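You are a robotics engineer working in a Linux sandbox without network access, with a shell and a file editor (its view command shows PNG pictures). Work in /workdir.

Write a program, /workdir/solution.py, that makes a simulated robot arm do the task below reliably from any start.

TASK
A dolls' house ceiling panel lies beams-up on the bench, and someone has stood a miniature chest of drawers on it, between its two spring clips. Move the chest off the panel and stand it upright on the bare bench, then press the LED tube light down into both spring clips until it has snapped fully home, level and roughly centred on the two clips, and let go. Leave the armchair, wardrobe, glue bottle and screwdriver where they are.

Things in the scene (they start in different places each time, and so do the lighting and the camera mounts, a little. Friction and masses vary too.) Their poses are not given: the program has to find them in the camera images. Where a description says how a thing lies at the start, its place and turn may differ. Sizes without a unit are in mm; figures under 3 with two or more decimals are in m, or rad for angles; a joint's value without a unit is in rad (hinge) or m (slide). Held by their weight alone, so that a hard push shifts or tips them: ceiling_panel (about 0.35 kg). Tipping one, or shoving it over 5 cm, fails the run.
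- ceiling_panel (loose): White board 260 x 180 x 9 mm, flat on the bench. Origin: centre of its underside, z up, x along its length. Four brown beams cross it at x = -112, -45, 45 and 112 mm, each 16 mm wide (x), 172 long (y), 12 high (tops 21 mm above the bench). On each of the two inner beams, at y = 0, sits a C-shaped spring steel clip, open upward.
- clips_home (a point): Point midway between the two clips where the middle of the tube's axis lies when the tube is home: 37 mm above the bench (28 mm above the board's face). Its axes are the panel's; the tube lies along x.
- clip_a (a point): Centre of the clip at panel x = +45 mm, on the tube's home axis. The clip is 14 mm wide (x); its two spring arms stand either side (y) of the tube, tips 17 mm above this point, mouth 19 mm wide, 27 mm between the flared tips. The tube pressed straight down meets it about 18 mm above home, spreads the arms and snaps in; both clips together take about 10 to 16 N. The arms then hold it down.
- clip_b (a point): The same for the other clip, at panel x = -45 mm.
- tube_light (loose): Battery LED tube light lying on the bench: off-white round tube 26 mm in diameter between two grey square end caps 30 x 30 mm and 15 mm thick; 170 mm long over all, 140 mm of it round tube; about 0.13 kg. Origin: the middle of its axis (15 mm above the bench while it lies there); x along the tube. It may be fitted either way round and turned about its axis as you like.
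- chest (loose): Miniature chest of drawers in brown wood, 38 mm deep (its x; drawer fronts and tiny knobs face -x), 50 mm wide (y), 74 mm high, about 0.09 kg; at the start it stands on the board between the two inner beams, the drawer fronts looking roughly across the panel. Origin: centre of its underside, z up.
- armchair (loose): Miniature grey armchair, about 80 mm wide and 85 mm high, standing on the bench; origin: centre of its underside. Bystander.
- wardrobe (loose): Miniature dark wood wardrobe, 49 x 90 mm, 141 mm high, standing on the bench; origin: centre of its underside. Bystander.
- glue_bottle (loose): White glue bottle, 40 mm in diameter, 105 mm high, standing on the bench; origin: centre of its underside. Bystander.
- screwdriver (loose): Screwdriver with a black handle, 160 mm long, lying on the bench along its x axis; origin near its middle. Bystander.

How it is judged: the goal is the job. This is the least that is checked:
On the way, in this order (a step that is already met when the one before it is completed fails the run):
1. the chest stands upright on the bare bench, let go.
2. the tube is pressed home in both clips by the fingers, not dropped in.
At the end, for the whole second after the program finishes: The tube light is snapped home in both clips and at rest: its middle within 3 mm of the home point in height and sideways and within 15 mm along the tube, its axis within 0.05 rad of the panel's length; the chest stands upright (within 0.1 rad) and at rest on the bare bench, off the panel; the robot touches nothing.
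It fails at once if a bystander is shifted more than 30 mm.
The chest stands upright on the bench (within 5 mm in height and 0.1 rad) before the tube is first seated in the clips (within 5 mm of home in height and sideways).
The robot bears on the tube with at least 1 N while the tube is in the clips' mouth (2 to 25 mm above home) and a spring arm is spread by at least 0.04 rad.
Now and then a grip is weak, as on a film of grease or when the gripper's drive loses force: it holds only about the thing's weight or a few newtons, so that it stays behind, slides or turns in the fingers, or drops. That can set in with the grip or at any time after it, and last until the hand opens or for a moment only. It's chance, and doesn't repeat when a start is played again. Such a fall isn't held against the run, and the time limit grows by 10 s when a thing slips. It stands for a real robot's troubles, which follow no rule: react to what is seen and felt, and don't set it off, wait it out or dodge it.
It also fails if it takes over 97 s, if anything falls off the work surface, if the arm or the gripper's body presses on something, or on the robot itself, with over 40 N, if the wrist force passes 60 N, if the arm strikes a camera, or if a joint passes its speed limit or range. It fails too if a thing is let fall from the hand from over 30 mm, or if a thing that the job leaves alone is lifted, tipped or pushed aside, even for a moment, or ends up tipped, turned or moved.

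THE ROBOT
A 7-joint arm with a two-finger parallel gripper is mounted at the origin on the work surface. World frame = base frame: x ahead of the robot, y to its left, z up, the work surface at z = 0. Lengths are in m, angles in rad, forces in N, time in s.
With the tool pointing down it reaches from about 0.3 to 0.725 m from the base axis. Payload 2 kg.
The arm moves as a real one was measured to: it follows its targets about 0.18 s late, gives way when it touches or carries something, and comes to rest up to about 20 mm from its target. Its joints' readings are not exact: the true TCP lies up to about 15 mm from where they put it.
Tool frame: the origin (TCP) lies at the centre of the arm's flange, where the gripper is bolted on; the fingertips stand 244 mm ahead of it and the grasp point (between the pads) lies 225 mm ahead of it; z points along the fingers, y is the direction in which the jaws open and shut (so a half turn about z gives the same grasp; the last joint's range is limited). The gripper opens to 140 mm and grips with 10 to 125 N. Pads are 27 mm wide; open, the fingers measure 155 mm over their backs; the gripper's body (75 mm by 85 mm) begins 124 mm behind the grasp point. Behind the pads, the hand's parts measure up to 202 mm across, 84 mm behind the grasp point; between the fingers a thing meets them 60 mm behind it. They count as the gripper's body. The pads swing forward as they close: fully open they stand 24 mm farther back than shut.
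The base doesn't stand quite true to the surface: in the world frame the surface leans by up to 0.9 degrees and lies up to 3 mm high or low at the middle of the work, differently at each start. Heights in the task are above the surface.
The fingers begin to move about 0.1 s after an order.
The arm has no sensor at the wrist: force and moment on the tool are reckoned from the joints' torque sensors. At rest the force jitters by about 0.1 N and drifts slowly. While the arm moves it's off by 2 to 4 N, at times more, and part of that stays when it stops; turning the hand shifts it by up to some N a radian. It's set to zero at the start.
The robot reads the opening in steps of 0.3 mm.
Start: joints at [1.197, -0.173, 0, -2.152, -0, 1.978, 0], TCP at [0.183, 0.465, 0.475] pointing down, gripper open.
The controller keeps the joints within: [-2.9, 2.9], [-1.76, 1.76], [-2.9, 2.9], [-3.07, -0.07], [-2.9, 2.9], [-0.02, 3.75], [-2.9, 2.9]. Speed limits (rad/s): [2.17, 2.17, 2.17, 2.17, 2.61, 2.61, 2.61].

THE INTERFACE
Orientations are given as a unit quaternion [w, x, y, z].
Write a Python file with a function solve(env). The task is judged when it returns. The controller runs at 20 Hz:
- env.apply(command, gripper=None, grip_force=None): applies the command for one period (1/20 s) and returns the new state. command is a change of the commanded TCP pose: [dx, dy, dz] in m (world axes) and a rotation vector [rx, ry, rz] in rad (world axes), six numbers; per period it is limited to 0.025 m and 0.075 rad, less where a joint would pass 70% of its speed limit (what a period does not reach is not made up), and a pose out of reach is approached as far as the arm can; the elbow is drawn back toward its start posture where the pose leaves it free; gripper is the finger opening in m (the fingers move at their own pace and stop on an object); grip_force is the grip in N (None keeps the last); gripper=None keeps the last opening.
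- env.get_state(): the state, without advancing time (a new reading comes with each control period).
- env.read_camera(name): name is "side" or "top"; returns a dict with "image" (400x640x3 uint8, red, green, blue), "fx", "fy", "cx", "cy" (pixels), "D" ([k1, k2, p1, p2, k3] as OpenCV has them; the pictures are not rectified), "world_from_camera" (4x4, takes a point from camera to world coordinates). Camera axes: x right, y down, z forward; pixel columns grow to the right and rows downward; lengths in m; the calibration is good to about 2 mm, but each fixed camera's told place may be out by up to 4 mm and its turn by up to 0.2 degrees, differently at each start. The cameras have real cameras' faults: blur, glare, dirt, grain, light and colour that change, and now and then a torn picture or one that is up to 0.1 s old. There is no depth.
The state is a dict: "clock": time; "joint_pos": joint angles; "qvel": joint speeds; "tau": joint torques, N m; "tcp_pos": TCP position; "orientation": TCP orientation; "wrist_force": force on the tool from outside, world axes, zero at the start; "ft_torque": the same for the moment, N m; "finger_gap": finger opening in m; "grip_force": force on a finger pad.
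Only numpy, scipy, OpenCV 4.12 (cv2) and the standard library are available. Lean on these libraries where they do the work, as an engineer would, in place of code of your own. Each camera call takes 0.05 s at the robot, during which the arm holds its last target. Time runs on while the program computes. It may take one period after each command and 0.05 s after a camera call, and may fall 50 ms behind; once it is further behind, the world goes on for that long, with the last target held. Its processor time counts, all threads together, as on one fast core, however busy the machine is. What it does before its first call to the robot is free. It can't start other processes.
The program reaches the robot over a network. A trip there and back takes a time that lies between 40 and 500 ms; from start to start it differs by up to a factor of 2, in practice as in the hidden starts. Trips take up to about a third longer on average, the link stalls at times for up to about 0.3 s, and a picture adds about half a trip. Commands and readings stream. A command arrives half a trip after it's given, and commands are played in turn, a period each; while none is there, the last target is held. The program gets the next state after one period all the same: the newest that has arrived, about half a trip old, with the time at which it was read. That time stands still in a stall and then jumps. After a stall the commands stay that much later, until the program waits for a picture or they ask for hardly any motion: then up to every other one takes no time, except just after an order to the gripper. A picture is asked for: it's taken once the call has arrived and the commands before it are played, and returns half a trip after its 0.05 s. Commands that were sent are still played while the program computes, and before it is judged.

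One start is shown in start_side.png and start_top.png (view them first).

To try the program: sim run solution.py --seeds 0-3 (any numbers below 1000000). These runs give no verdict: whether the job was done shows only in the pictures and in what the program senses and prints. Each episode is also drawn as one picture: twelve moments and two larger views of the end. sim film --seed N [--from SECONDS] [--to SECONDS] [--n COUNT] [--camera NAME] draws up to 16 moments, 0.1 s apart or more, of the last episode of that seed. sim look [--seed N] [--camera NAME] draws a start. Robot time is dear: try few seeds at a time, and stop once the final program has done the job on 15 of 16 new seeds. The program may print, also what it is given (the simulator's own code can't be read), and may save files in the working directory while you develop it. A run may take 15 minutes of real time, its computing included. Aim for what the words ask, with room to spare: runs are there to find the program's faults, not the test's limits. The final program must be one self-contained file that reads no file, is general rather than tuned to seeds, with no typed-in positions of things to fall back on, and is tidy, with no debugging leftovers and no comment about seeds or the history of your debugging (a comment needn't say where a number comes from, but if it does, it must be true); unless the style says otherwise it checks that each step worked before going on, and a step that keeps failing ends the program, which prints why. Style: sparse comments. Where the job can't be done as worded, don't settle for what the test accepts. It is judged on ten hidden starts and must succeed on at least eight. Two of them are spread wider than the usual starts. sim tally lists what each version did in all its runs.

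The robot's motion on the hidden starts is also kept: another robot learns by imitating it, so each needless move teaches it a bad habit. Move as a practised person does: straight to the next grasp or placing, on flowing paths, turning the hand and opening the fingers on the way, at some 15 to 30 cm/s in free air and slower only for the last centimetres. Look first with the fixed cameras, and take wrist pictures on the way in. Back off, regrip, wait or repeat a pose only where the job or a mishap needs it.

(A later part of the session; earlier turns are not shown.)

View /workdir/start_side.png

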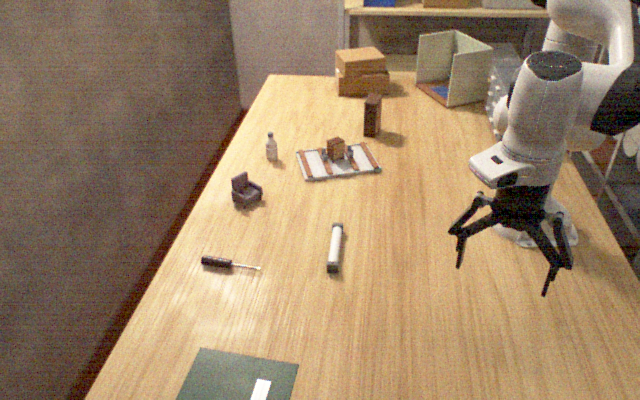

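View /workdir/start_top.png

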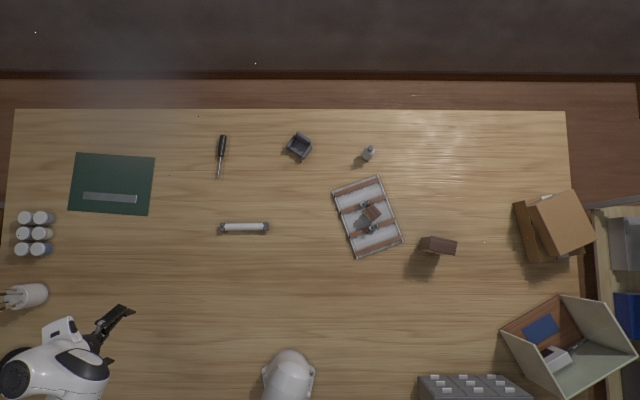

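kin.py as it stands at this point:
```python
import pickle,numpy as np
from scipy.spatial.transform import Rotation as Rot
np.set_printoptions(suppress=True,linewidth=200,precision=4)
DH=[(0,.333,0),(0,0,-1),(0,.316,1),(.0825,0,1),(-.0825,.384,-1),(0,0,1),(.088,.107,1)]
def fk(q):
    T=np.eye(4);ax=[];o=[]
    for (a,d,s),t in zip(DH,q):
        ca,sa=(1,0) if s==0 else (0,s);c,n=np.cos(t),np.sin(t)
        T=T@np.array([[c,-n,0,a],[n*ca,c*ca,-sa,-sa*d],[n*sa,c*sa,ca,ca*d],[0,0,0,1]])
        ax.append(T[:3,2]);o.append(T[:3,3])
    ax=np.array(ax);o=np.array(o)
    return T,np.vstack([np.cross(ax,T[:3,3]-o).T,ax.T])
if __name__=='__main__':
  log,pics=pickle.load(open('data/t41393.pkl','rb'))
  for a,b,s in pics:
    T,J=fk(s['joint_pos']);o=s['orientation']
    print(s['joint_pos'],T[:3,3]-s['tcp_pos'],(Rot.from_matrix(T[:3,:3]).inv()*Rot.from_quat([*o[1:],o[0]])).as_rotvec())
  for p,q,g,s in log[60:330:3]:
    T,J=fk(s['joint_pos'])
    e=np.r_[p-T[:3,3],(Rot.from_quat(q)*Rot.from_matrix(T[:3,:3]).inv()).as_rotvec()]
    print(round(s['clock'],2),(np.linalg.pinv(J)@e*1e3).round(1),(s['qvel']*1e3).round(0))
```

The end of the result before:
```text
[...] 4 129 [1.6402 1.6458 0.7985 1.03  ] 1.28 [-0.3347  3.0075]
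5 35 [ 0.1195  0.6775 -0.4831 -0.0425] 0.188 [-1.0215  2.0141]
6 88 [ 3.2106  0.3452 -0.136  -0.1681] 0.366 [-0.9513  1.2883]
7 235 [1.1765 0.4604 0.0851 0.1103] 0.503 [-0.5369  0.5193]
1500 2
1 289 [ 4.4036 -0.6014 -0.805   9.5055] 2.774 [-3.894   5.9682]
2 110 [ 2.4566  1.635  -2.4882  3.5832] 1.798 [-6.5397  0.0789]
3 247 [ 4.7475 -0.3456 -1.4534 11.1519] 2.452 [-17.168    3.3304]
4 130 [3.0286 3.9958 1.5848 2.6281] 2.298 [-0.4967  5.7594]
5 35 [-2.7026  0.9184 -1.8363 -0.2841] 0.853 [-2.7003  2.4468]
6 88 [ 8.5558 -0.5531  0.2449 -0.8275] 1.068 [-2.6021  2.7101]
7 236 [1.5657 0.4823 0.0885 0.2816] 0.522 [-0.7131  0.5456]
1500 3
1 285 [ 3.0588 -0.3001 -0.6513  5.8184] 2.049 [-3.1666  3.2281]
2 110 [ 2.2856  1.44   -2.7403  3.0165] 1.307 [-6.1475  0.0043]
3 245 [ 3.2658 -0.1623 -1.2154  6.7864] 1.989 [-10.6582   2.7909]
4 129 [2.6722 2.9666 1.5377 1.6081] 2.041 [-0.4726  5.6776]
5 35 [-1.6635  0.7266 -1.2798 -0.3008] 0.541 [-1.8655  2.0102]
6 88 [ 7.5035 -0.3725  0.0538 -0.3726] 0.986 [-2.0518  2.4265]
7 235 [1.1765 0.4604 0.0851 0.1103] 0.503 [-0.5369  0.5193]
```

```bash
cd /workdir; cat > vis.py <<'E'
import numpy as np, cv2
from scipy.optimize import minimize
from scipy.spatial.transform import Rotation as Rot
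cv2.setNumThreads(1)

class View:
    def __init__(self, shot):
        self.rgb = shot["image"].astype(np.float32)
        self.f = np.array([shot["fx"], shot["fy"]]); self.c = np.array([shot["cx"], shot["cy"]])
        self.dist = shot["D"]
        self.R = shot["world_from_camera"][:3, :3].copy(); self.eye = shot["world_from_camera"][:3, 3].copy()
        level = cv2.blur(cv2.blur(self.rgb.mean(2), (25, 25)), (25, 25))[..., None] + 15
        self.img = cv2.GaussianBlur(self.rgb, (0, 0), .6) / level
    def project(self, pts):
        p = (pts - self.eye) @ self.R
        x, y = p[..., 0] / p[..., 2], p[..., 1] / p[..., 2]
        k1, k2, p1, p2, k3 = self.dist
        r = x * x + y * y
        g = 1 + r * (k1 + r * (k2 + r * k3))
        return np.stack([x * g + 2 * p1 * x * y + p2 * (r + 2 * x * x), y * g + 2 * p2 * x * y + p1 * (r + 2 * y * y)], -1) * self.f + self.c
    def sample(self, uv, img=None):
        img = self.img if img is None else img
        m = uv.reshape(len(uv), -1, 2).astype(np.float32)
        return cv2.remap(img, m, None, cv2.INTER_LINEAR, borderMode=cv2.BORDER_REPLICATE).reshape(uv.shape[:-1] + img.shape[2:])

CELL=.004
GX,GY=np.meshgrid(np.arange(.15,.95,CELL),np.arange(-.6,.6,CELL),indexing='ij')
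def plan(v,z):
    im=v.sample(v.project(np.stack([GX,GY,np.full_like(GX,z)],-1)))
    return im
def templ(paint,half,yaw):
    n=int(half/CELL);g=(np.arange(3*(2*n+1))-(3*n+1))*CELL/3
    X,Y=np.meshgrid(g,g,indexing='ij');c,s=np.cos(yaw),np.sin(yaw)
    return [cv2.resize(t.astype(np.float32),(2*n+1,)*2,interpolation=cv2.INTER_AREA) for t in paint(abs(c*X+s*Y),abs(-s*X+c*Y))]
def paint_panel(x,y):
    board=(x<.13)&(y<.09);beam=((abs(x-.112)<.008)|(abs(x-.045)<.008))&(y<.086)
    m=(x<.145)&(y<.105)&(x>.033)
    w=board&~beam
    return m,w,~w
def paint_tube(x,y):
    return (x<.1)&(y<.03),(x<.07)&(y<.013),~((x<.085)&(y<.014))
def bank(paint,half,n):
    out=[]
    for yaw in np.arange(n)*np.pi/n:
        m,*ts=templ(paint,half,yaw)
        ts=[t*m-m*(t*m).sum()/m.sum() for t in ts]
        out.append((yaw,[t/np.linalg.norm(t) for t in ts]))
    return out
PB=bank(paint_panel,.18,36);TB=bank(paint_tube,.105,30)
def search(feats,B,ok):
    best=np.full(GX.shape,-9.,np.float32);ang=np.zeros(GX.shape)
    for yaw,ts in B:
        r=sum(cv2.filter2D(f,-1,t) for f,t in zip(feats,ts))
        ang[r>best]=yaw;best=np.maximum(best,r)
    best[~ok]=-9
    i=np.unravel_index(best.argmax(),best.shape)
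    b=best[i];best[np.hypot(GX-GX[i],GY-GY[i])<.09]=-9
    return np.array([GX[i],GY[i],ang[i]]),b,best.max()
def feats(vs):
    im=sum(plan(v,.016) for v in vs)/2
    f=[im[...,2],im[...,0]-im[...,2]]
    return [np.ascontiguousarray(a) for a in f]
if __name__=='__main__':
    import pickle,time
    out=[];res={}
    for i in range(12):
        d=pickle.load(open(f'data/p{i}.pkl','rb'));t=time.process_time()
        vs=[View(d[c][0]) for c in('top','side')]
        F=feats(vs);ok=(np.hypot(GX,GY)<.78)&(GX>.28)
        p,b,b2=search(F,PB,ok)
        c,s=np.cos(p[2]),np.sin(p[2]);X,Y=GX-p[0],GY-p[1]
        q,e,e2=search(F,TB,ok&~((abs(c*X+s*Y)<.14)&(abs(c*Y-s*X)<.1)))
        print(i,p.round(3),b,b2,q.round(3),e,e2,time.process_time()-t);res[i]=p,q
        out.append(np.hstack([plan(v,.016) for v in vs])*150)
    pickle.dump(res,open('coarse.pkl','wb'))
    cv2.imwrite('z.png',np.vstack([np.hstack(out[r*3:r*3+3]) for r in range(4)])[...,::-1])
E
python3 vis.py
```

View /workdir/z.png

```text
0 [0.53  0.104 2.793] 13.615228 6.822649 [ 0.642 -0.08   2.827] 8.470063 2.682991 0.49882543700000004
1 [ 0.546 -0.168  0.087] 14.28498 7.0226727 [0.566 0.18  0.524] 6.9270067 2.3951516 0.511544126
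2 [ 0.57  -0.188  0.349] 16.25631 9.139007 [0.406 0.196 2.827] 6.762577 2.3706183 0.488866534
3 [0.566 0.108 2.793] 12.331393 6.623614 [ 0.53  -0.188  2.513] 7.9805355 2.8195343 0.605580614
4 [0.59  0.188 2.88 ] 16.122463 7.3325357 [ 0.538 -0.18   1.571] 7.8989644 2.9227293 0.5887774349999999
5 [ 0.414 -0.26   2.967] 15.140753 6.952512 [0.494 0.096 0.314] 6.587681 3.3163323 0.5764313510000001
6 [ 0.55  -0.26   2.967] 14.146538 7.0126348 [0.406 0.26  1.78 ] 9.440134 3.3374648 0.5874721730000001
7 [0.494 0.24  0.262] 12.897245 5.5026407 [ 0.442 -0.116  1.257] 8.712551 3.248534 0.5997935330000006
8 [0.526 0.26  3.054] 14.756648 6.440174 [ 0.654 -0.248  1.676] 9.054779 3.10526 0.6077528489999997
9 [ 0.614 -0.256  0.262] 13.401161 7.6203055 [0.458 0.256 1.78 ] 8.343267 3.2607489 0.5827510739999999
10 [0.474 0.08  2.793] 10.836147 4.9347878 [ 0.378 -0.264  1.257] 4.038706 2.4870028 0.5753707989999999
11 [0.49 0.06 2.88] 15.502107 6.7909813 [ 0.458 -0.272  1.361] 9.531627 3.5206785 0.5812915380000003
[ WARN:0@7.489] global loadsave.cpp:1063 imwrite_ Unsupported depth image for selected encoder is fallbacked to CV_8U.
```

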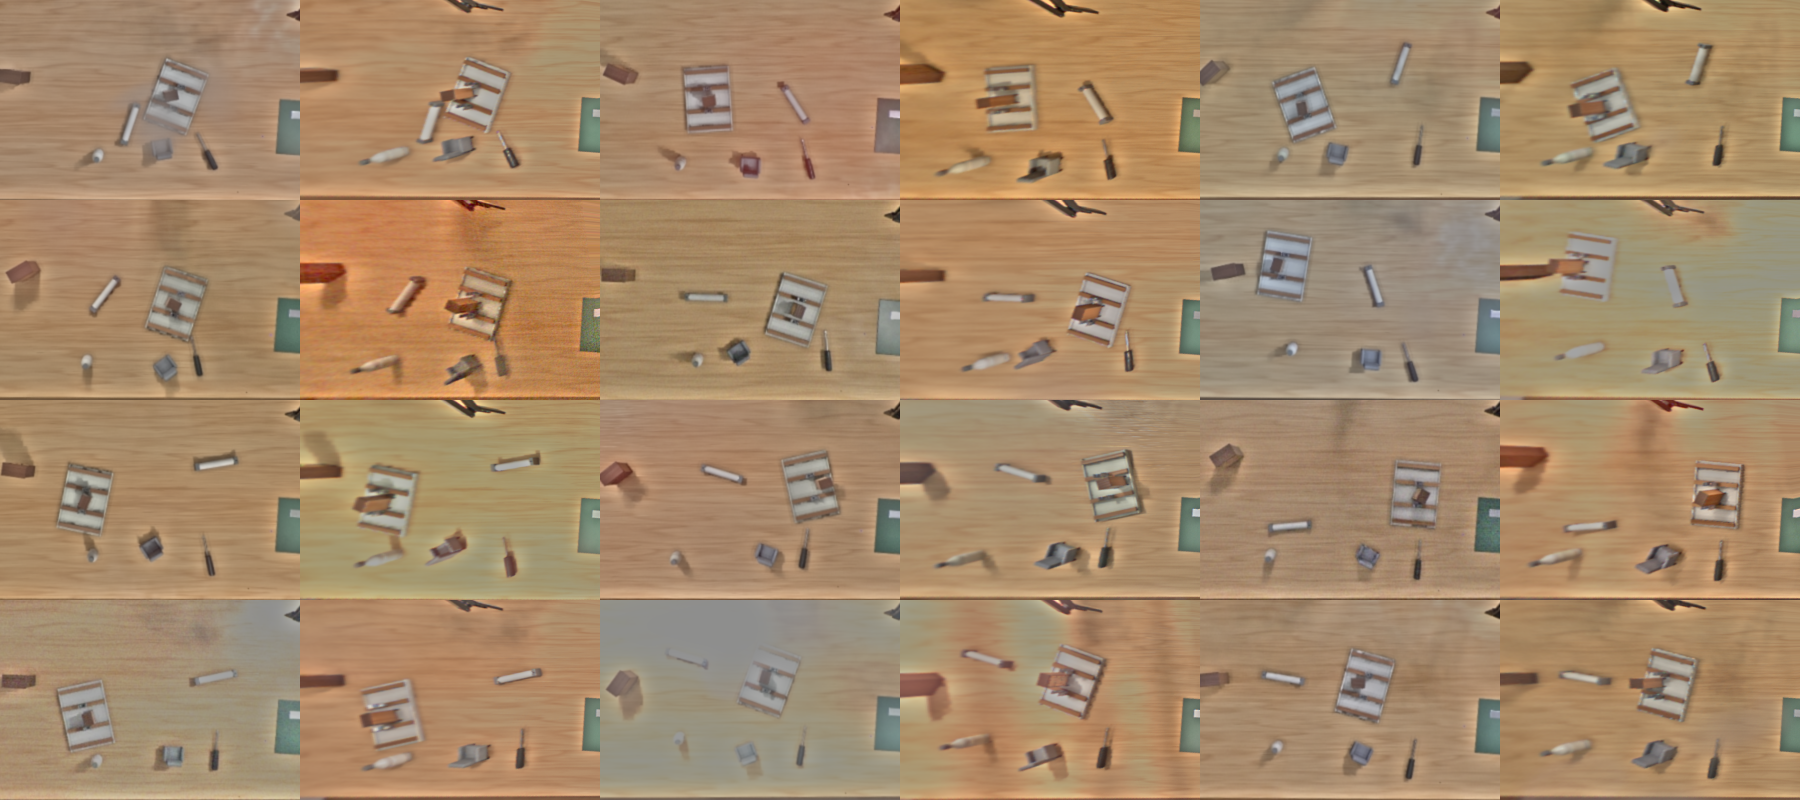

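```bash
cd /workdir; cat > avg.py <<'E'
from vis import *
import pickle
res=pickle.load(open('coarse.pkl','rb'))
def place(P,p):
    c,s=np.cos(p[2]),np.sin(p[2]);return P@np.array([[c,s,0],[-s,c,0],[0,0,1]])+[p[0],p[1],0]
g=np.mgrid[-.15:.15:.0005,-.12:.12:.0005]
acc={}
for i in range(12):
    d=pickle.load(open(f'data/p{i}.pkl','rb'))
    for cam in('top','side'):
        v=View(d[cam][0]);p0=res[i][0].copy();p0[2]=(p0[2]+np.pi/2)%np.pi-np.pi/2
        ys=np.linspace(-.08,.08,30)
        P=np.array([[x,y,.021] for x in(-.112,-.045,.045,.112) for y in ys]);e=np.array([.008,0,0])
        xs=np.r_[np.linspace(-.1,-.06,10),np.linspace(.06,.1,10)]
        Q=np.array([[x,y,.012] for x in xs for y in(-.09,.09)]);o=np.c_[0*Q[:,0],np.sign(Q[:,1])*.003,0*Q[:,0]]
        def f(x):
            p=p0+x*[.001,.001,.01];S=lambda A:v.sample(v.project(place(A,p))[None])[0,:,2].sum()
            return -(S(P+1.4*e)+S(P-1.4*e)-S(P+.6*e)-S(P-.6*e)+S(Q-o)-S(Q+o))
        r=minimize(f,np.zeros(3),method='Nelder-Mead',options=dict(initial_simplex=np.vstack([np.zeros(3),3*np.eye(3)])))
        p=p0+r.x*[.001,.001,.01];print(i,cam,p.round(4))
        im=v.sample(v.project(place(np.stack([g[0],g[1],0*g[0]+.012],-1),p)),v.rgb/v.rgb[100:300,200:450].mean())
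        acc[cam]=acc.get(cam,0)+im/12
im=np.hstack([acc['top'],acc['side']])*150
cv2.imwrite('z.png',cv2.resize(np.clip(im,0,255).astype('u1')[...,::-1],None,fx=1.6,fy=1.6))
for cam in acc:
  print(cam);a=acc[cam][130:170].mean(0)+acc[cam][430:470].mean(0)
  for k in list(range(36,100,3))+list(range(384,446,3)):print(round(g[1][0,k]*1e3,1),a[k].round(2),end=' | ')
E
python3 avg.py
```

View /workdir/z.png

```text
0 top [ 0.5361  0.1031 -0.3573]
0 side [ 0.5277  0.1067 -0.3681]
1 top [ 0.5447 -0.1688  0.0645]
1 side [ 0.5434 -0.1636  0.07  ]
2 top [ 0.5682 -0.1852  0.3405]
2 side [ 0.5723 -0.189   0.3426]
3 top [ 0.5638  0.1042 -0.3136]
3 side [ 0.5634  0.1058 -0.2962]
4 top [ 0.588   0.184  -0.3026]
4 side [ 0.5878  0.1935 -0.3068]
5 top [ 0.4126 -0.2638 -0.1582]
5 side [ 0.4135 -0.2535 -0.1559]
6 top [ 0.5479 -0.2619 -0.2002]
6 side [ 0.5507 -0.2555 -0.2027]
7 top [0.4946 0.2409 0.2216]
7 side [0.4907 0.2471 0.216 ]
8 top [ 0.5264  0.262  -0.0907]
8 side [ 0.5268  0.2583 -0.0842]
9 top [ 0.6123 -0.2579  0.2126]
9 side [ 0.6088 -0.2293  0.2265]
10 top [ 0.468   0.0741 -0.3459]
10 side [ 0.4719  0.0772 -0.3462]
11 top [ 0.4918  0.0585 -0.2653]
11 side [ 0.487   0.0599 -0.2571]
top
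-102.0 [2.18 1.83 1.49] | -100.5 [2.11 1.78 1.45] | -99.0 [2.02 1.71 1.4 ] | -97.5 [1.92 1.63 1.34] | -96.0 [1.82 1.56 1.3 ] | -94.5 [1.76 1.53 1.31] | -93.0 [1.8  1.61 1.42] | -91.5 [1.96 1.82 1.66] | -90.0 [2.24 2.13 2.01] | -88.5 [2.48 2.4  2.31] | -87.0 [2.55 2.51 2.44] | -85.5 [2.47 2.44 2.39] | -84.0 [2.35 2.34 2.3 ] | -82.5 [2.3  2.3  2.27] | -81.0 [2.32 2.32 2.3 ] | -79.5 [2.38 2.39 2.37] | -78.0 [2.45 2.46 2.44] | -76.5 [2.5  2.5  2.48] | -75.0 [2.51 2.52 2.5 ] | -73.5 [2.51 2.52 2.5 ] | -72.0 [2.49 2.5  2.48] | -70.5 [2.48 2.49 2.47] | 72.0 [2.5  2.51 2.49] | 73.5 [2.51 2.52 2.5 ] | 75.0 [2.51 2.52 2.5 ] | 76.5 [2.49 2.49 2.47] | 78.0 [2.43 2.44 2.41] | 79.5 [2.34 2.35 2.33] | 81.0 [2.26 2.26 2.23] | 82.5 [2.21 2.2  2.16] | 84.0 [2.23 2.21 2.16] | 85.5 [2.35 2.31 2.24] | 87.0 [2.48 2.42 2.32] | 88.5 [2.5  2.39 2.26] | 90.0 [2.35 2.2  2.03] | 91.5 [2.17 1.97 1.76] | 93.0 [2.07 1.83 1.57] | 94.5 [2.06 1.78 1.49] | 96.0 [2.12 1.81 1.48] | 97.5 [2.2  1.86 1.51] | 99.0 [2.27 1.92 1.54] | 100.5 [2.31 1.95 1.56] | 102.0 [2.33 1.96 1.56] | side
-102.0 [2.63 2.2  1.68] | -100.5 [2.62 2.22 1.72] | -99.0 [2.6  2.23 1.77] | -97.5 [2.58 2.24 1.82] | -96.0 [2.57 2.26 1.88] | -94.5 [2.56 2.29 1.95] | -93.0 [2.55 2.31 2.01] | -91.5 [2.55 2.34 2.07] | -90.0 [2.53 2.36 2.11] | -88.5 [2.5  2.35 2.12] | -87.0 [2.46 2.31 2.11] | -85.5 [2.42 2.26 2.08] | -84.0 [2.38 2.22 2.06] | -82.5 [2.36 2.2  2.05] | -81.0 [2.37 2.22 2.07] | -79.5 [2.41 2.27 2.11] | -78.0 [2.46 2.33 2.17] | -76.5 [2.52 2.4  2.22] | -75.0 [2.57 2.45 2.27] | -73.5 [2.6  2.5  2.31] | -72.0 [2.63 2.53 2.33] | -70.5 [2.65 2.55 2.35] | 72.0 [2.71 2.59 2.4 ] | 73.5 [2.7  2.59 2.39] | 75.0 [2.69 2.58 2.37] | 76.5 [2.67 2.55 2.35] | 78.0 [2.64 2.51 2.31] | 79.5 [2.6  2.47 2.26] | 81.0 [2.56 2.41 2.2 ] | 82.5 [2.53 2.36 2.14] | 84.0 [2.49 2.32 2.09] | 85.5 [2.45 2.28 2.04] | 87.0 [2.41 2.22 1.97] | 88.5 [2.34 2.13 1.87] | 90.0 [2.25 2.01 1.75] | 91.5 [2.16 1.88 1.62] | 93.0 [2.1  1.79 1.51] | 94.5 [2.05 1.73 1.43] | 96.0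 [2.03 1.69 1.38] | 97.5 [2.01 1.66 1.34] | 99.0 [2.01 1.65 1.3 ] | 100.5 [2.03 1.64 1.27] | 102.0 [2.06 1.65 1.25] |
```

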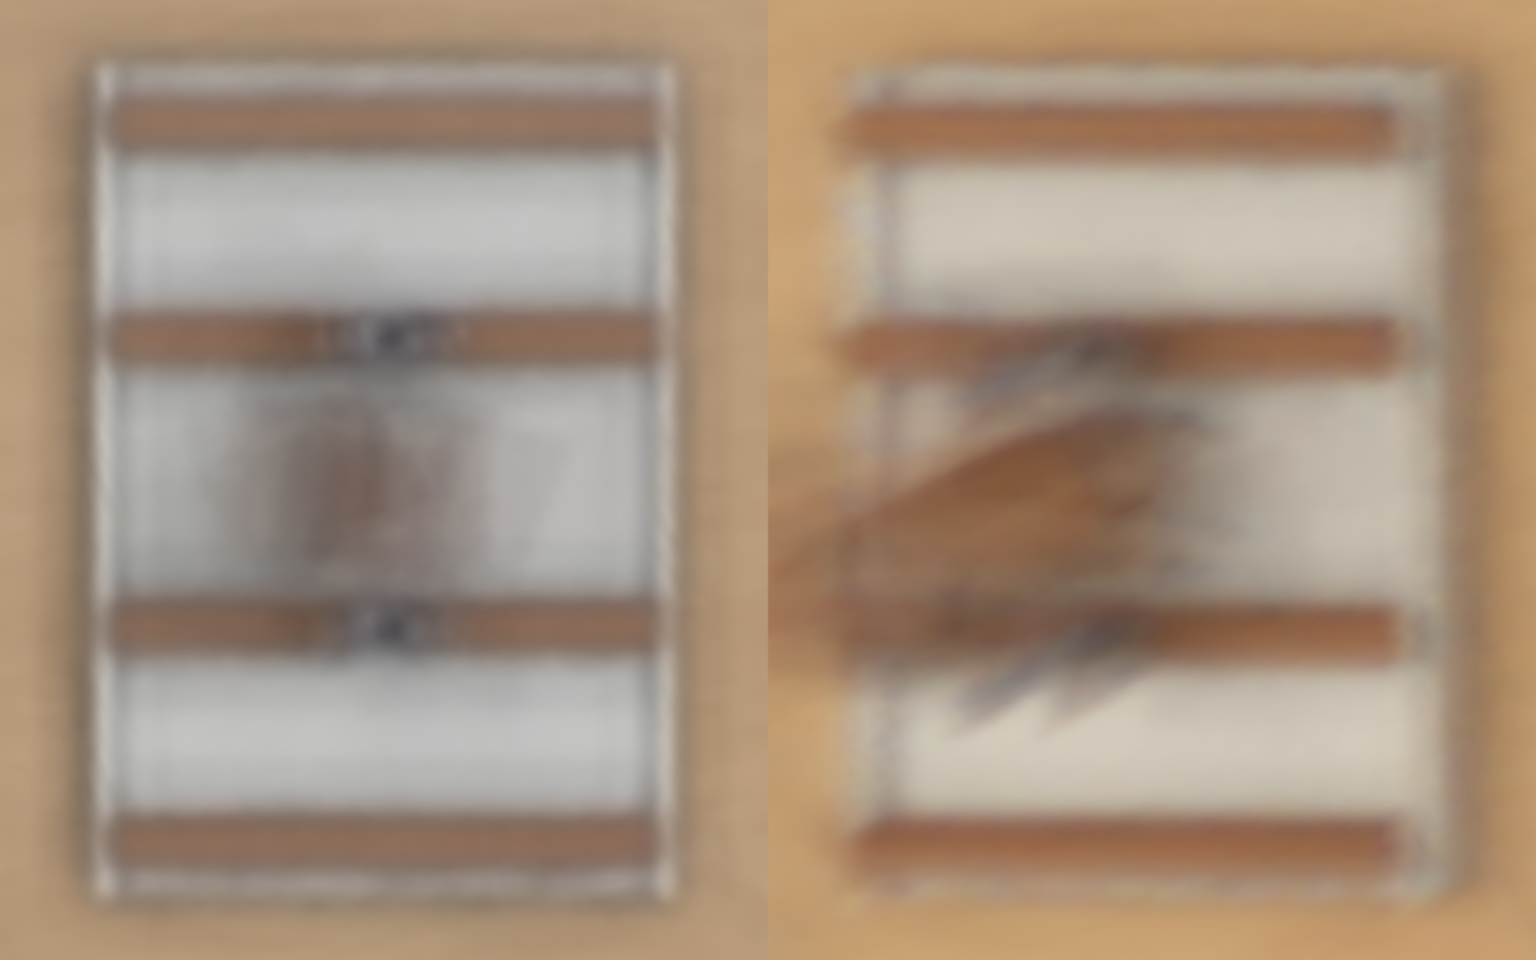

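```bash
cd /workdir; cat > fit.py <<'E'
from vis import *
from kin import fk
import itertools
SKIP,SUB=1,3
CORNERS=np.array(list(itertools.product((-.5,.5),repeat=3)))
def box(c,s): return np.asarray(c)+CORNERS*s
def ring(r,n=16):
    a=np.arange(n)*2*np.pi/n
    return r*np.cos(a),r*np.sin(a)
def disc(r,z):
    x,y=ring(r,24);return np.c_[x,y,np.full_like(x,z)]
def pose(p,yaw=0,pitch=0):
    T=np.eye(4);c,s,cp,sp=np.cos(yaw),np.sin(yaw),np.cos(pitch),np.sin(pitch)
    T[:3,:3]=[[c*cp,-s,c*sp],[s*cp,c,s*sp],[-sp,0,cp]];T[:3,3]=p;return T
def put(T,parts): return [(l,p@T[:3,:3].T+T[:3,3]) for l,p in parts]
BOARD,BEAM,GLASS,CAP,DARK,WOOD=2,3,4,5,6,7
PANEL=[(BOARD,box((0,0,.0075),(.26,.18,.015)))]+[(BEAM,box((x,0,.015),(.016,.172,.012))) for x in(-.112,-.045,.045,.112)]
CLIPS=[(SKIP,box((x,0,.037),(.016,.036,.034))) for x in(-.045,.045)]
def panel_parts(T,eye):
    e=T[:3,:3].T@(eye-T[:3,3])
    return put(T,PANEL+[(BOARD,box((0,np.sign(e[1])*.088,.0075),(.26,.004,.015)))]+CLIPS)
_y,_z=ring(.013)
GL=np.vstack([np.c_[0*_y+x,_y,_z] for x in(-.07,.07)])
def tube_parts(T,eye):
    s=np.sign(T[:3,0]@(eye-T[:3,3]))
    return put(T,[(CAP,box((-s*.0775,0,0),(.015,.03,.03))),(GLASS,GL),(CAP,box((s*.0775,0,0),(.015,.03,.03)))])
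LEG=.008
CH=box((0,0,LEG/2),(.038,.05,.074-LEG))
def chest_parts(T,eye):
    e=T[:3,:3].T@(eye-T[:3,3])
    return put(T,[(WOOD+k,CH[CORNERS[:,k]*e[k]>0]) for k in range(3)])
class Patch:
    def __init__(s,view,parts,pad=6):
        uv=view.project(np.vstack([p for _,p in parts]))
        s.lo=np.clip(uv.min(0).astype(int)-pad,0,(630,390));hi=np.clip(uv.max(0).astype(int)+pad+1,s.lo+8,(640,400))
        s.view=view;s.img=view.img[s.lo[1]:hi[1],s.lo[0]:hi[0]];s.h,s.w=s.img.shape[:2]
    def labels(s,parts,under=None):
        lab=np.zeros((s.h*SUB,s.w*SUB),np.uint8) if under is None else under.copy()
        if not parts: return lab
        uv=(((s.view.project(np.vstack([p for _,p in parts]))-s.lo+.5)*SUB-.5)*16).round().astype(np.int32);i=0
        for l,p in parts:
            cv2.fillConvexPoly(lab,cv2.convexHull(uv[i:i+len(p)]),l,shift=4);i+=len(p)
        return lab
    def cover(s,lab,ids):
        return np.stack([cv2.GaussianBlur(cv2.resize(cv2.compare(lab,int(k),cv2.CMP_EQ),(s.w,s.h),interpolation=cv2.INTER_AREA).astype(np.float32),(5,5),.85) for k in ids],-1)/255
def explain(patch,lab,local=True):
    ids=np.union1d(np.flatnonzero(np.bincount(lab.ravel())),[0,SKIP]);C=patch.cover(lab,ids)
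    w=(1-C[...,1])**6;A=(C*w[...,None]).reshape(-1,len(ids))
    col=np.linalg.solve(A.T@C.reshape(A.shape)+1e-3*np.eye(len(ids)),A.T@patch.img.reshape(-1,3)).astype(np.float32)
    res=patch.img-C@col
    field=np.empty(C.shape+(3,),np.float32);field[:]=col
    if local:
      for k in range(len(ids)):
        if k==1: continue
        p=C[...,k]**4*w
        b=cv2.blur(cv2.blur(np.dstack([res*p[...,None],p]),(7,7)),(7,7))
        field[:,:,k]+=b[...,:3]/(b[...,3:]+.03)
      res=patch.img-np.einsum('ijk,ijkc->ijc',C,field)
    return ids,C,w,field,res
def refine(views,model,x,steps,prior=None,iters=6,under=None,over=None,pad=6,dbg=None):
    x=np.array(x,float);x0=x.copy();steps=np.array(steps);n=len(x)
    P=np.diag((steps/prior)**2) if prior is not None else 1e-3*np.eye(n)
    ps=[Patch(v,model(x,v.eye),pad) for v in views]
    us=[p.labels(under(p.view.eye) if under else []) for p in ps]
    ov=[over(p.view.eye) if over else [] for p in ps]
    for it in range(iters):
        H=P.copy();g=P@((x0-x)/steps);cost=0
        for p,u,o in zip(ps,us,ov):
            draw=lambda y:p.labels(model(y,p.view.eye)+o,u)
            ids,C,w,field,res=explain(p,draw(x))
            D=np.stack([np.einsum('ijk,ijkc->ijc',p.cover(draw(x+d),ids)-p.cover(draw(x-d),ids),field)/2 for d in np.diag(steps)],-1)
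            m=(abs(D).sum((2,3))>.01)&(w>.05)
            if m.sum()<10: continue
            r=res[m];W=np.linalg.inv(np.linalg.cholesky((r.T*w[m])@r/w[m].sum()+1e-4*np.eye(3)))
            r=r@W.T;J=np.einsum('ab,nbk->nak',W,D[m]);k=w[m]/(1+(r*r).sum(1)/6)/8
            H+=np.einsum('n,nak,nal->kl',k,J,J);g+=np.einsum('n,nak,na->k',k,J,r)
        d=np.clip(np.linalg.solve(H,g)*1.3,-3,3);x+=d*steps
        if abs(d).max()<.1:break
    if dbg is not None:
        for p,u,o in zip(ps,us,ov): dbg.append(overlay(p,p.labels(model(x,p.view.eye)+o,u)))
    return x,np.linalg.inv(H)*np.outer(steps,steps)
def misfit(patch,lab):
    ids,C,w,f,res=explain(patch,lab,False)
    r=res.reshape(-1,3);w=w.ravel()
    return np.linalg.slogdet((r.T*w)@r/w.sum()+1e-4*np.eye(3))[1]
def overlay(p,lab,size=400):
    im=p.view.rgb[p.lo[1]:p.lo[1]+p.h,p.lo[0]:p.lo[0]+p.w];f=size/max(p.h,p.w)
    im=cv2.resize(im,(int(p.w*f),int(p.h*f)),interpolation=cv2.INTER_CUBIC);im=np.clip(im*220/np.percentile(im,98),0,255).astype('u1')
    L=cv2.resize(lab,im.shape[1::-1],interpolation=cv2.INTER_NEAREST_EXACT)
    e=(L!=np.roll(L,1,0))|(L!=np.roll(L,1,1));im[e]=(0,255,0)
    o=np.zeros((size,size,3),'u1');o[:im.shape[0],:im.shape[1]]=im;return o
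def sheet(ims,n,name='z.png'):
    ims=list(ims)+[ims[0]*0]*(-len(ims)%n)
    cv2.imwrite(name,np.vstack([np.hstack(ims[i:i+n]) for i in range(0,len(ims),n)])[...,::-1])
if __name__=='__main__':
    import pickle,time
    res=pickle.load(open('coarse.pkl','rb'));dbg=[]
    for i in range(12):
        d=pickle.load(open(f'data/p{i}.pkl','rb'));out={}
        for cam in('top','side'):
          for k in (0,2):
            v=View(d[cam][k]);t=time.process_time()
            pm=lambda x,e:panel_parts(pose((x[0],x[1],0),x[2]),e)+put(pose((x[0],x[1],0),x[2]),[(SKIP,box((0,0,.046),(.066,.15,.074)))])
            x,S=refine([v],pm,res[i][0],(.002,.002,.02),iters=10,dbg=dbg if k==0 and i%2==0 else None);t1=time.process_time()
            y,S2=refine([v],lambda x,e:tube_parts(pose((x[0],x[1],.015),x[2]),e),res[i][1],(.002,.002,.03),iters=10,dbg=dbg if k==0 and i%2==0 else None)
            print(i,cam,x,np.sqrt(np.diag(S)),y,np.sqrt(np.diag(S2)),round(t1-t,3),round(time.process_time()-t1,3))
    sheet(dbg,4)
E
OMP_NUM_THREADS=1 python3 fit.py
```

View /workdir/z.png

```text
0 top [0.5354 0.103  2.7794] [0.0001 0.0002 0.0016] [ 0.6432 -0.0805  2.8176] [0.0005 0.0003 0.0045] 0.094 0.024
0 top [0.5354 0.103  2.7795] [0.0001 0.0002 0.0016] [ 0.6432 -0.0805  2.8175] [0.0005 0.0003 0.0045] 0.068 0.019
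0 side [0.5293 0.0987 2.7825] [0.0002 0.0003 0.0023] [ 0.6366 -0.0814  2.8159] [0.0005 0.0004 0.008 ] 0.112 0.041
0 side [0.5292 0.0988 2.7821] [0.0002 0.0003 0.0023] [ 0.6366 -0.0814  2.8172] [0.0005 0.0005 0.0081] 0.107 0.036
1 top [ 0.5456 -0.1689  0.0659] [0.0001 0.0002 0.0014] [0.5658 0.179  0.5735] [0.0004 0.0003 0.0044] 0.041 0.034
1 top [ 0.5456 -0.1689  0.066 ] [0.0001 0.0002 0.0014] [0.5659 0.1791 0.5729] [0.0004 0.0003 0.0044] 0.039 0.026
1 side [ 0.5442 -0.1678  0.0627] [0.0002 0.0004 0.0027] [0.5652 0.1801 0.5628] [0.0003 0.0003 0.0057] 0.041 0.034
1 side [ 0.5442 -0.1678  0.0623] [0.0002 0.0004 0.0027] [0.5652 0.1802 0.5628] [0.0003 0.0003 0.0057] 0.04 0.034
2 top [ 0.5686 -0.1853  0.3421] [0.0001 0.0002 0.0013] [0.4034 0.2015 2.8071] [0.0004 0.0002 0.0044] 0.071 0.031
2 top [ 0.5686 -0.1853  0.3419] [0.0001 0.0001 0.0013] [0.4034 0.2015 2.8076] [0.0004 0.0002 0.0044] 0.063 0.027
2 side [ 0.5708 -0.1907  0.3426] [0.0002 0.0004 0.0031] [0.4049 0.1924 2.8169] [0.0003 0.0003 0.0054] 0.079 0.04
2 side [ 0.5707 -0.1904  0.3422] [0.0002 0.0004 0.003 ] [0.4049 0.1923 2.8148] [0.0003 0.0003 0.0054] 0.055 0.035
3 top [0.5639 0.1042 2.8264] [0.0001 0.0002 0.0014] [ 0.5245 -0.1828  2.4809] [0.0003 0.0003 0.0037] 0.067 0.04
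3 top [0.5639 0.1043 2.8264] [0.0001 0.0002 0.0014] [ 0.5246 -0.1828  2.4815] [0.0004 0.0003 0.0037] 0.061 0.047
3 side [0.5681 0.1094 2.8368] [0.0002 0.0004 0.0031] [ 0.5275 -0.1784  2.483 ] [0.0006 0.0006 0.009 ] 0.085 0.054
3 side [0.568  0.1093 2.845 ] [0.0002 0.0004 0.0031] [ 0.5278 -0.1801  2.4747] [0.0006 0.0008 0.0101] 0.126 0.034
4 top [0.5886 0.1841 2.8401] [0.0001 0.0002 0.0013] [ 0.5383 -0.1765  1.5387] [0.0002 0.0005 0.0045] 0.069 0.024
4 top [0.5886 0.1841 2.8399] [0.0001 0.0002 0.0013] [ 0.5382 -0.1765  1.535 ] [0.0002 0.0005 0.0044] 0.062 0.023
4 side [0.5892 0.1844 2.8414] [0.0001 0.0003 0.0021] [ 0.5396 -0.1672  1.5408] [0.0003 0.0008 0.0047] 0.118 0.042
4 side [0.5892 0.1844 2.8413] [0.0001 0.0003 0.0021] [ 0.5395 -0.1674  1.5409] [0.0003 0.0008 0.0047] 0.133 0.036
5 top [ 0.4126 -0.2635  2.9819] [0.0001 0.0002 0.0013] [0.4922 0.0952 0.317 ] [0.0004 0.0002 0.0041] 0.06 0.026
5 top [ 0.4126 -0.2634  2.9821] [0.0001 0.0002 0.0013] [0.4921 0.0952 0.3175] [0.0004 0.0002 0.0041] 0.061 0.026
5 side [ 0.4142 -0.2609  2.9951] [0.0002 0.0005 0.0034] [0.4945 0.0914 0.3158] [0.0003 0.0003 0.0057] 0.055 0.029
5 side [ 0.4143 -0.2609  2.994 ] [0.0002 0.0005 0.0033] [0.4945 0.0912 0.3151] [0.0003 0.0003 0.0057] 0.07 0.027
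6 top [ 0.5492 -0.262   2.9413] [0.0001 0.0001 0.0013] [0.4043 0.2618 1.7376] [0.0002 0.0005 0.0042] 0.051 0.027
6 top [ 0.5492 -0.262   2.9413] [0.0001 0.0001 0.0013] [0.4043 0.2618 1.7374] [0.0002 0.0005 0.0042] 0.047 0.021
6 side [ 0.551  -0.2607  2.9354] [0.0003 0.0005 0.004 ] [0.4069 0.2616 1.7501] [0.0002 0.0003 0.0031] 0.063 0.027
6 side [ 0.5509 -0.2606  2.9358] [0.0003 0.0005 0.0039] [0.4069 0.2614 1.7508] [0.0002 0.0003 0.003 ] 0.059 0.022
7 top [0.4952 0.2408 0.2182] [0.0001 0.0002 0.0014] [ 0.4429 -0.1139  1.2772] [0.0002 0.0004 0.0038] 0.042 0.02
7 top [0.4952 0.2408 0.2178] [0.0001 0.0002 0.0014] [ 0.443  -0.1141  1.277 ] [0.0002 0.0004 0.0038] 0.042 0.012
7 side [0.4924 0.2361 0.2191] [0.0001 0.0003 0.002 ] [ 0.4414 -0.1171  1.2843] [0.0003 0.0007 0.0047] 0.12 0.016
7 side [0.4924 0.2362 0.2192] [0.0001 0.0003 0.002 ] [ 0.4414 -0.117   1.2822] [0.0003 0.0006 0.0047] 0.141 0.015
8 top [0.5256 0.2617 3.0532] [0.0001 0.0002 0.0015] [ 0.6532 -0.2416  1.6584] [0.0002 0.0004 0.0042] 0.035 0.021
8 top [0.5255 0.2615 3.0531] [0.0001 0.0002 0.0015] [ 0.6531 -0.2412  1.6563] [0.0002 0.0004 0.0042] 0.027 0.021
8 side [0.5285 0.2633 3.0529] [0.0001 0.0003 0.002 ] [ 0.6537 -0.2396  1.6363] [0.0003 0.0007 0.0048] 0.165 0.028
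8 side [0.5285 0.2633 3.0535] [0.0001 0.0003 0.002 ] [ 0.6536 -0.2394  1.6343] [0.0003 0.0007 0.0049] 0.168 0.023
9 top [ 0.6128 -0.2575  0.2117] [0.0001 0.0002 0.0013] [0.458  0.2579 1.77  ] [0.0002 0.0005 0.0044] 0.039 0.019
9 top [ 0.6127 -0.2574  0.211 ] [0.0001 0.0001 0.0012] [0.458  0.2577 1.7726] [0.0002 0.0005 0.0044] 0.041 0.019
9 side [ 0.6108 -0.2438  0.2221] [0.0002 0.0005 0.0033] [0.4539 0.2695 1.7796] [0.0002 0.0005 0.0035] 0.076 0.046
9 side [ 0.6108 -0.2439  0.2223] [0.0002 0.0005 0.0033] [0.4539 0.2694 1.7794] [0.0002 0.0005 0.0034] 0.074 0.043
10 top [0.4674 0.0746 2.792 ] [0.0001 0.0002 0.0019] [ 0.3756 -0.2557  1.2709] [0.0005 0.0009 0.0091] 0.091 0.033
10 top [0.4675 0.0745 2.7939] [0.0001 0.0002 0.0017] [ 0.3758 -0.2556  1.2749] [0.0005 0.0008 0.0088] 0.097 0.025
10 side [0.4783 0.085  2.8042] [0.0002 0.0003 0.0026] [ 0.385  -0.2513  1.2906] [0.0003 0.0007 0.0051] 0.179 0.027
10 side [0.4768 0.081  2.7976] [0.0002 0.0004 0.0028] [ 0.3856 -0.2495  1.2823] [0.0003 0.0007 0.0051] 0.071 0.041
11 top [0.4912 0.0584 2.8786] [0.0001 0.0002 0.0014] [ 0.4608 -0.2688  1.3982] [0.0002 0.0004 0.0038] 0.041 0.019
11 top [0.4912 0.0583 2.8789] [0.0001 0.0002 0.0013] [ 0.4608 -0.2689  1.3987] [0.0002 0.0004 0.0038] 0.042 0.019
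11 side [0.4899 0.0617 2.8904] [0.0002 0.0004 0.0026] [ 0.4606 -0.26    1.406 ] [0.0003 0.0007 0.005 ] 0.05 0.031
11 side [0.4898 0.0619 2.8901] [0.0002 0.0004 0.0026] [ 0.4605 -0.26    1.4057] [0.0003 0.0007 0.0049] 0.067 0.031
```

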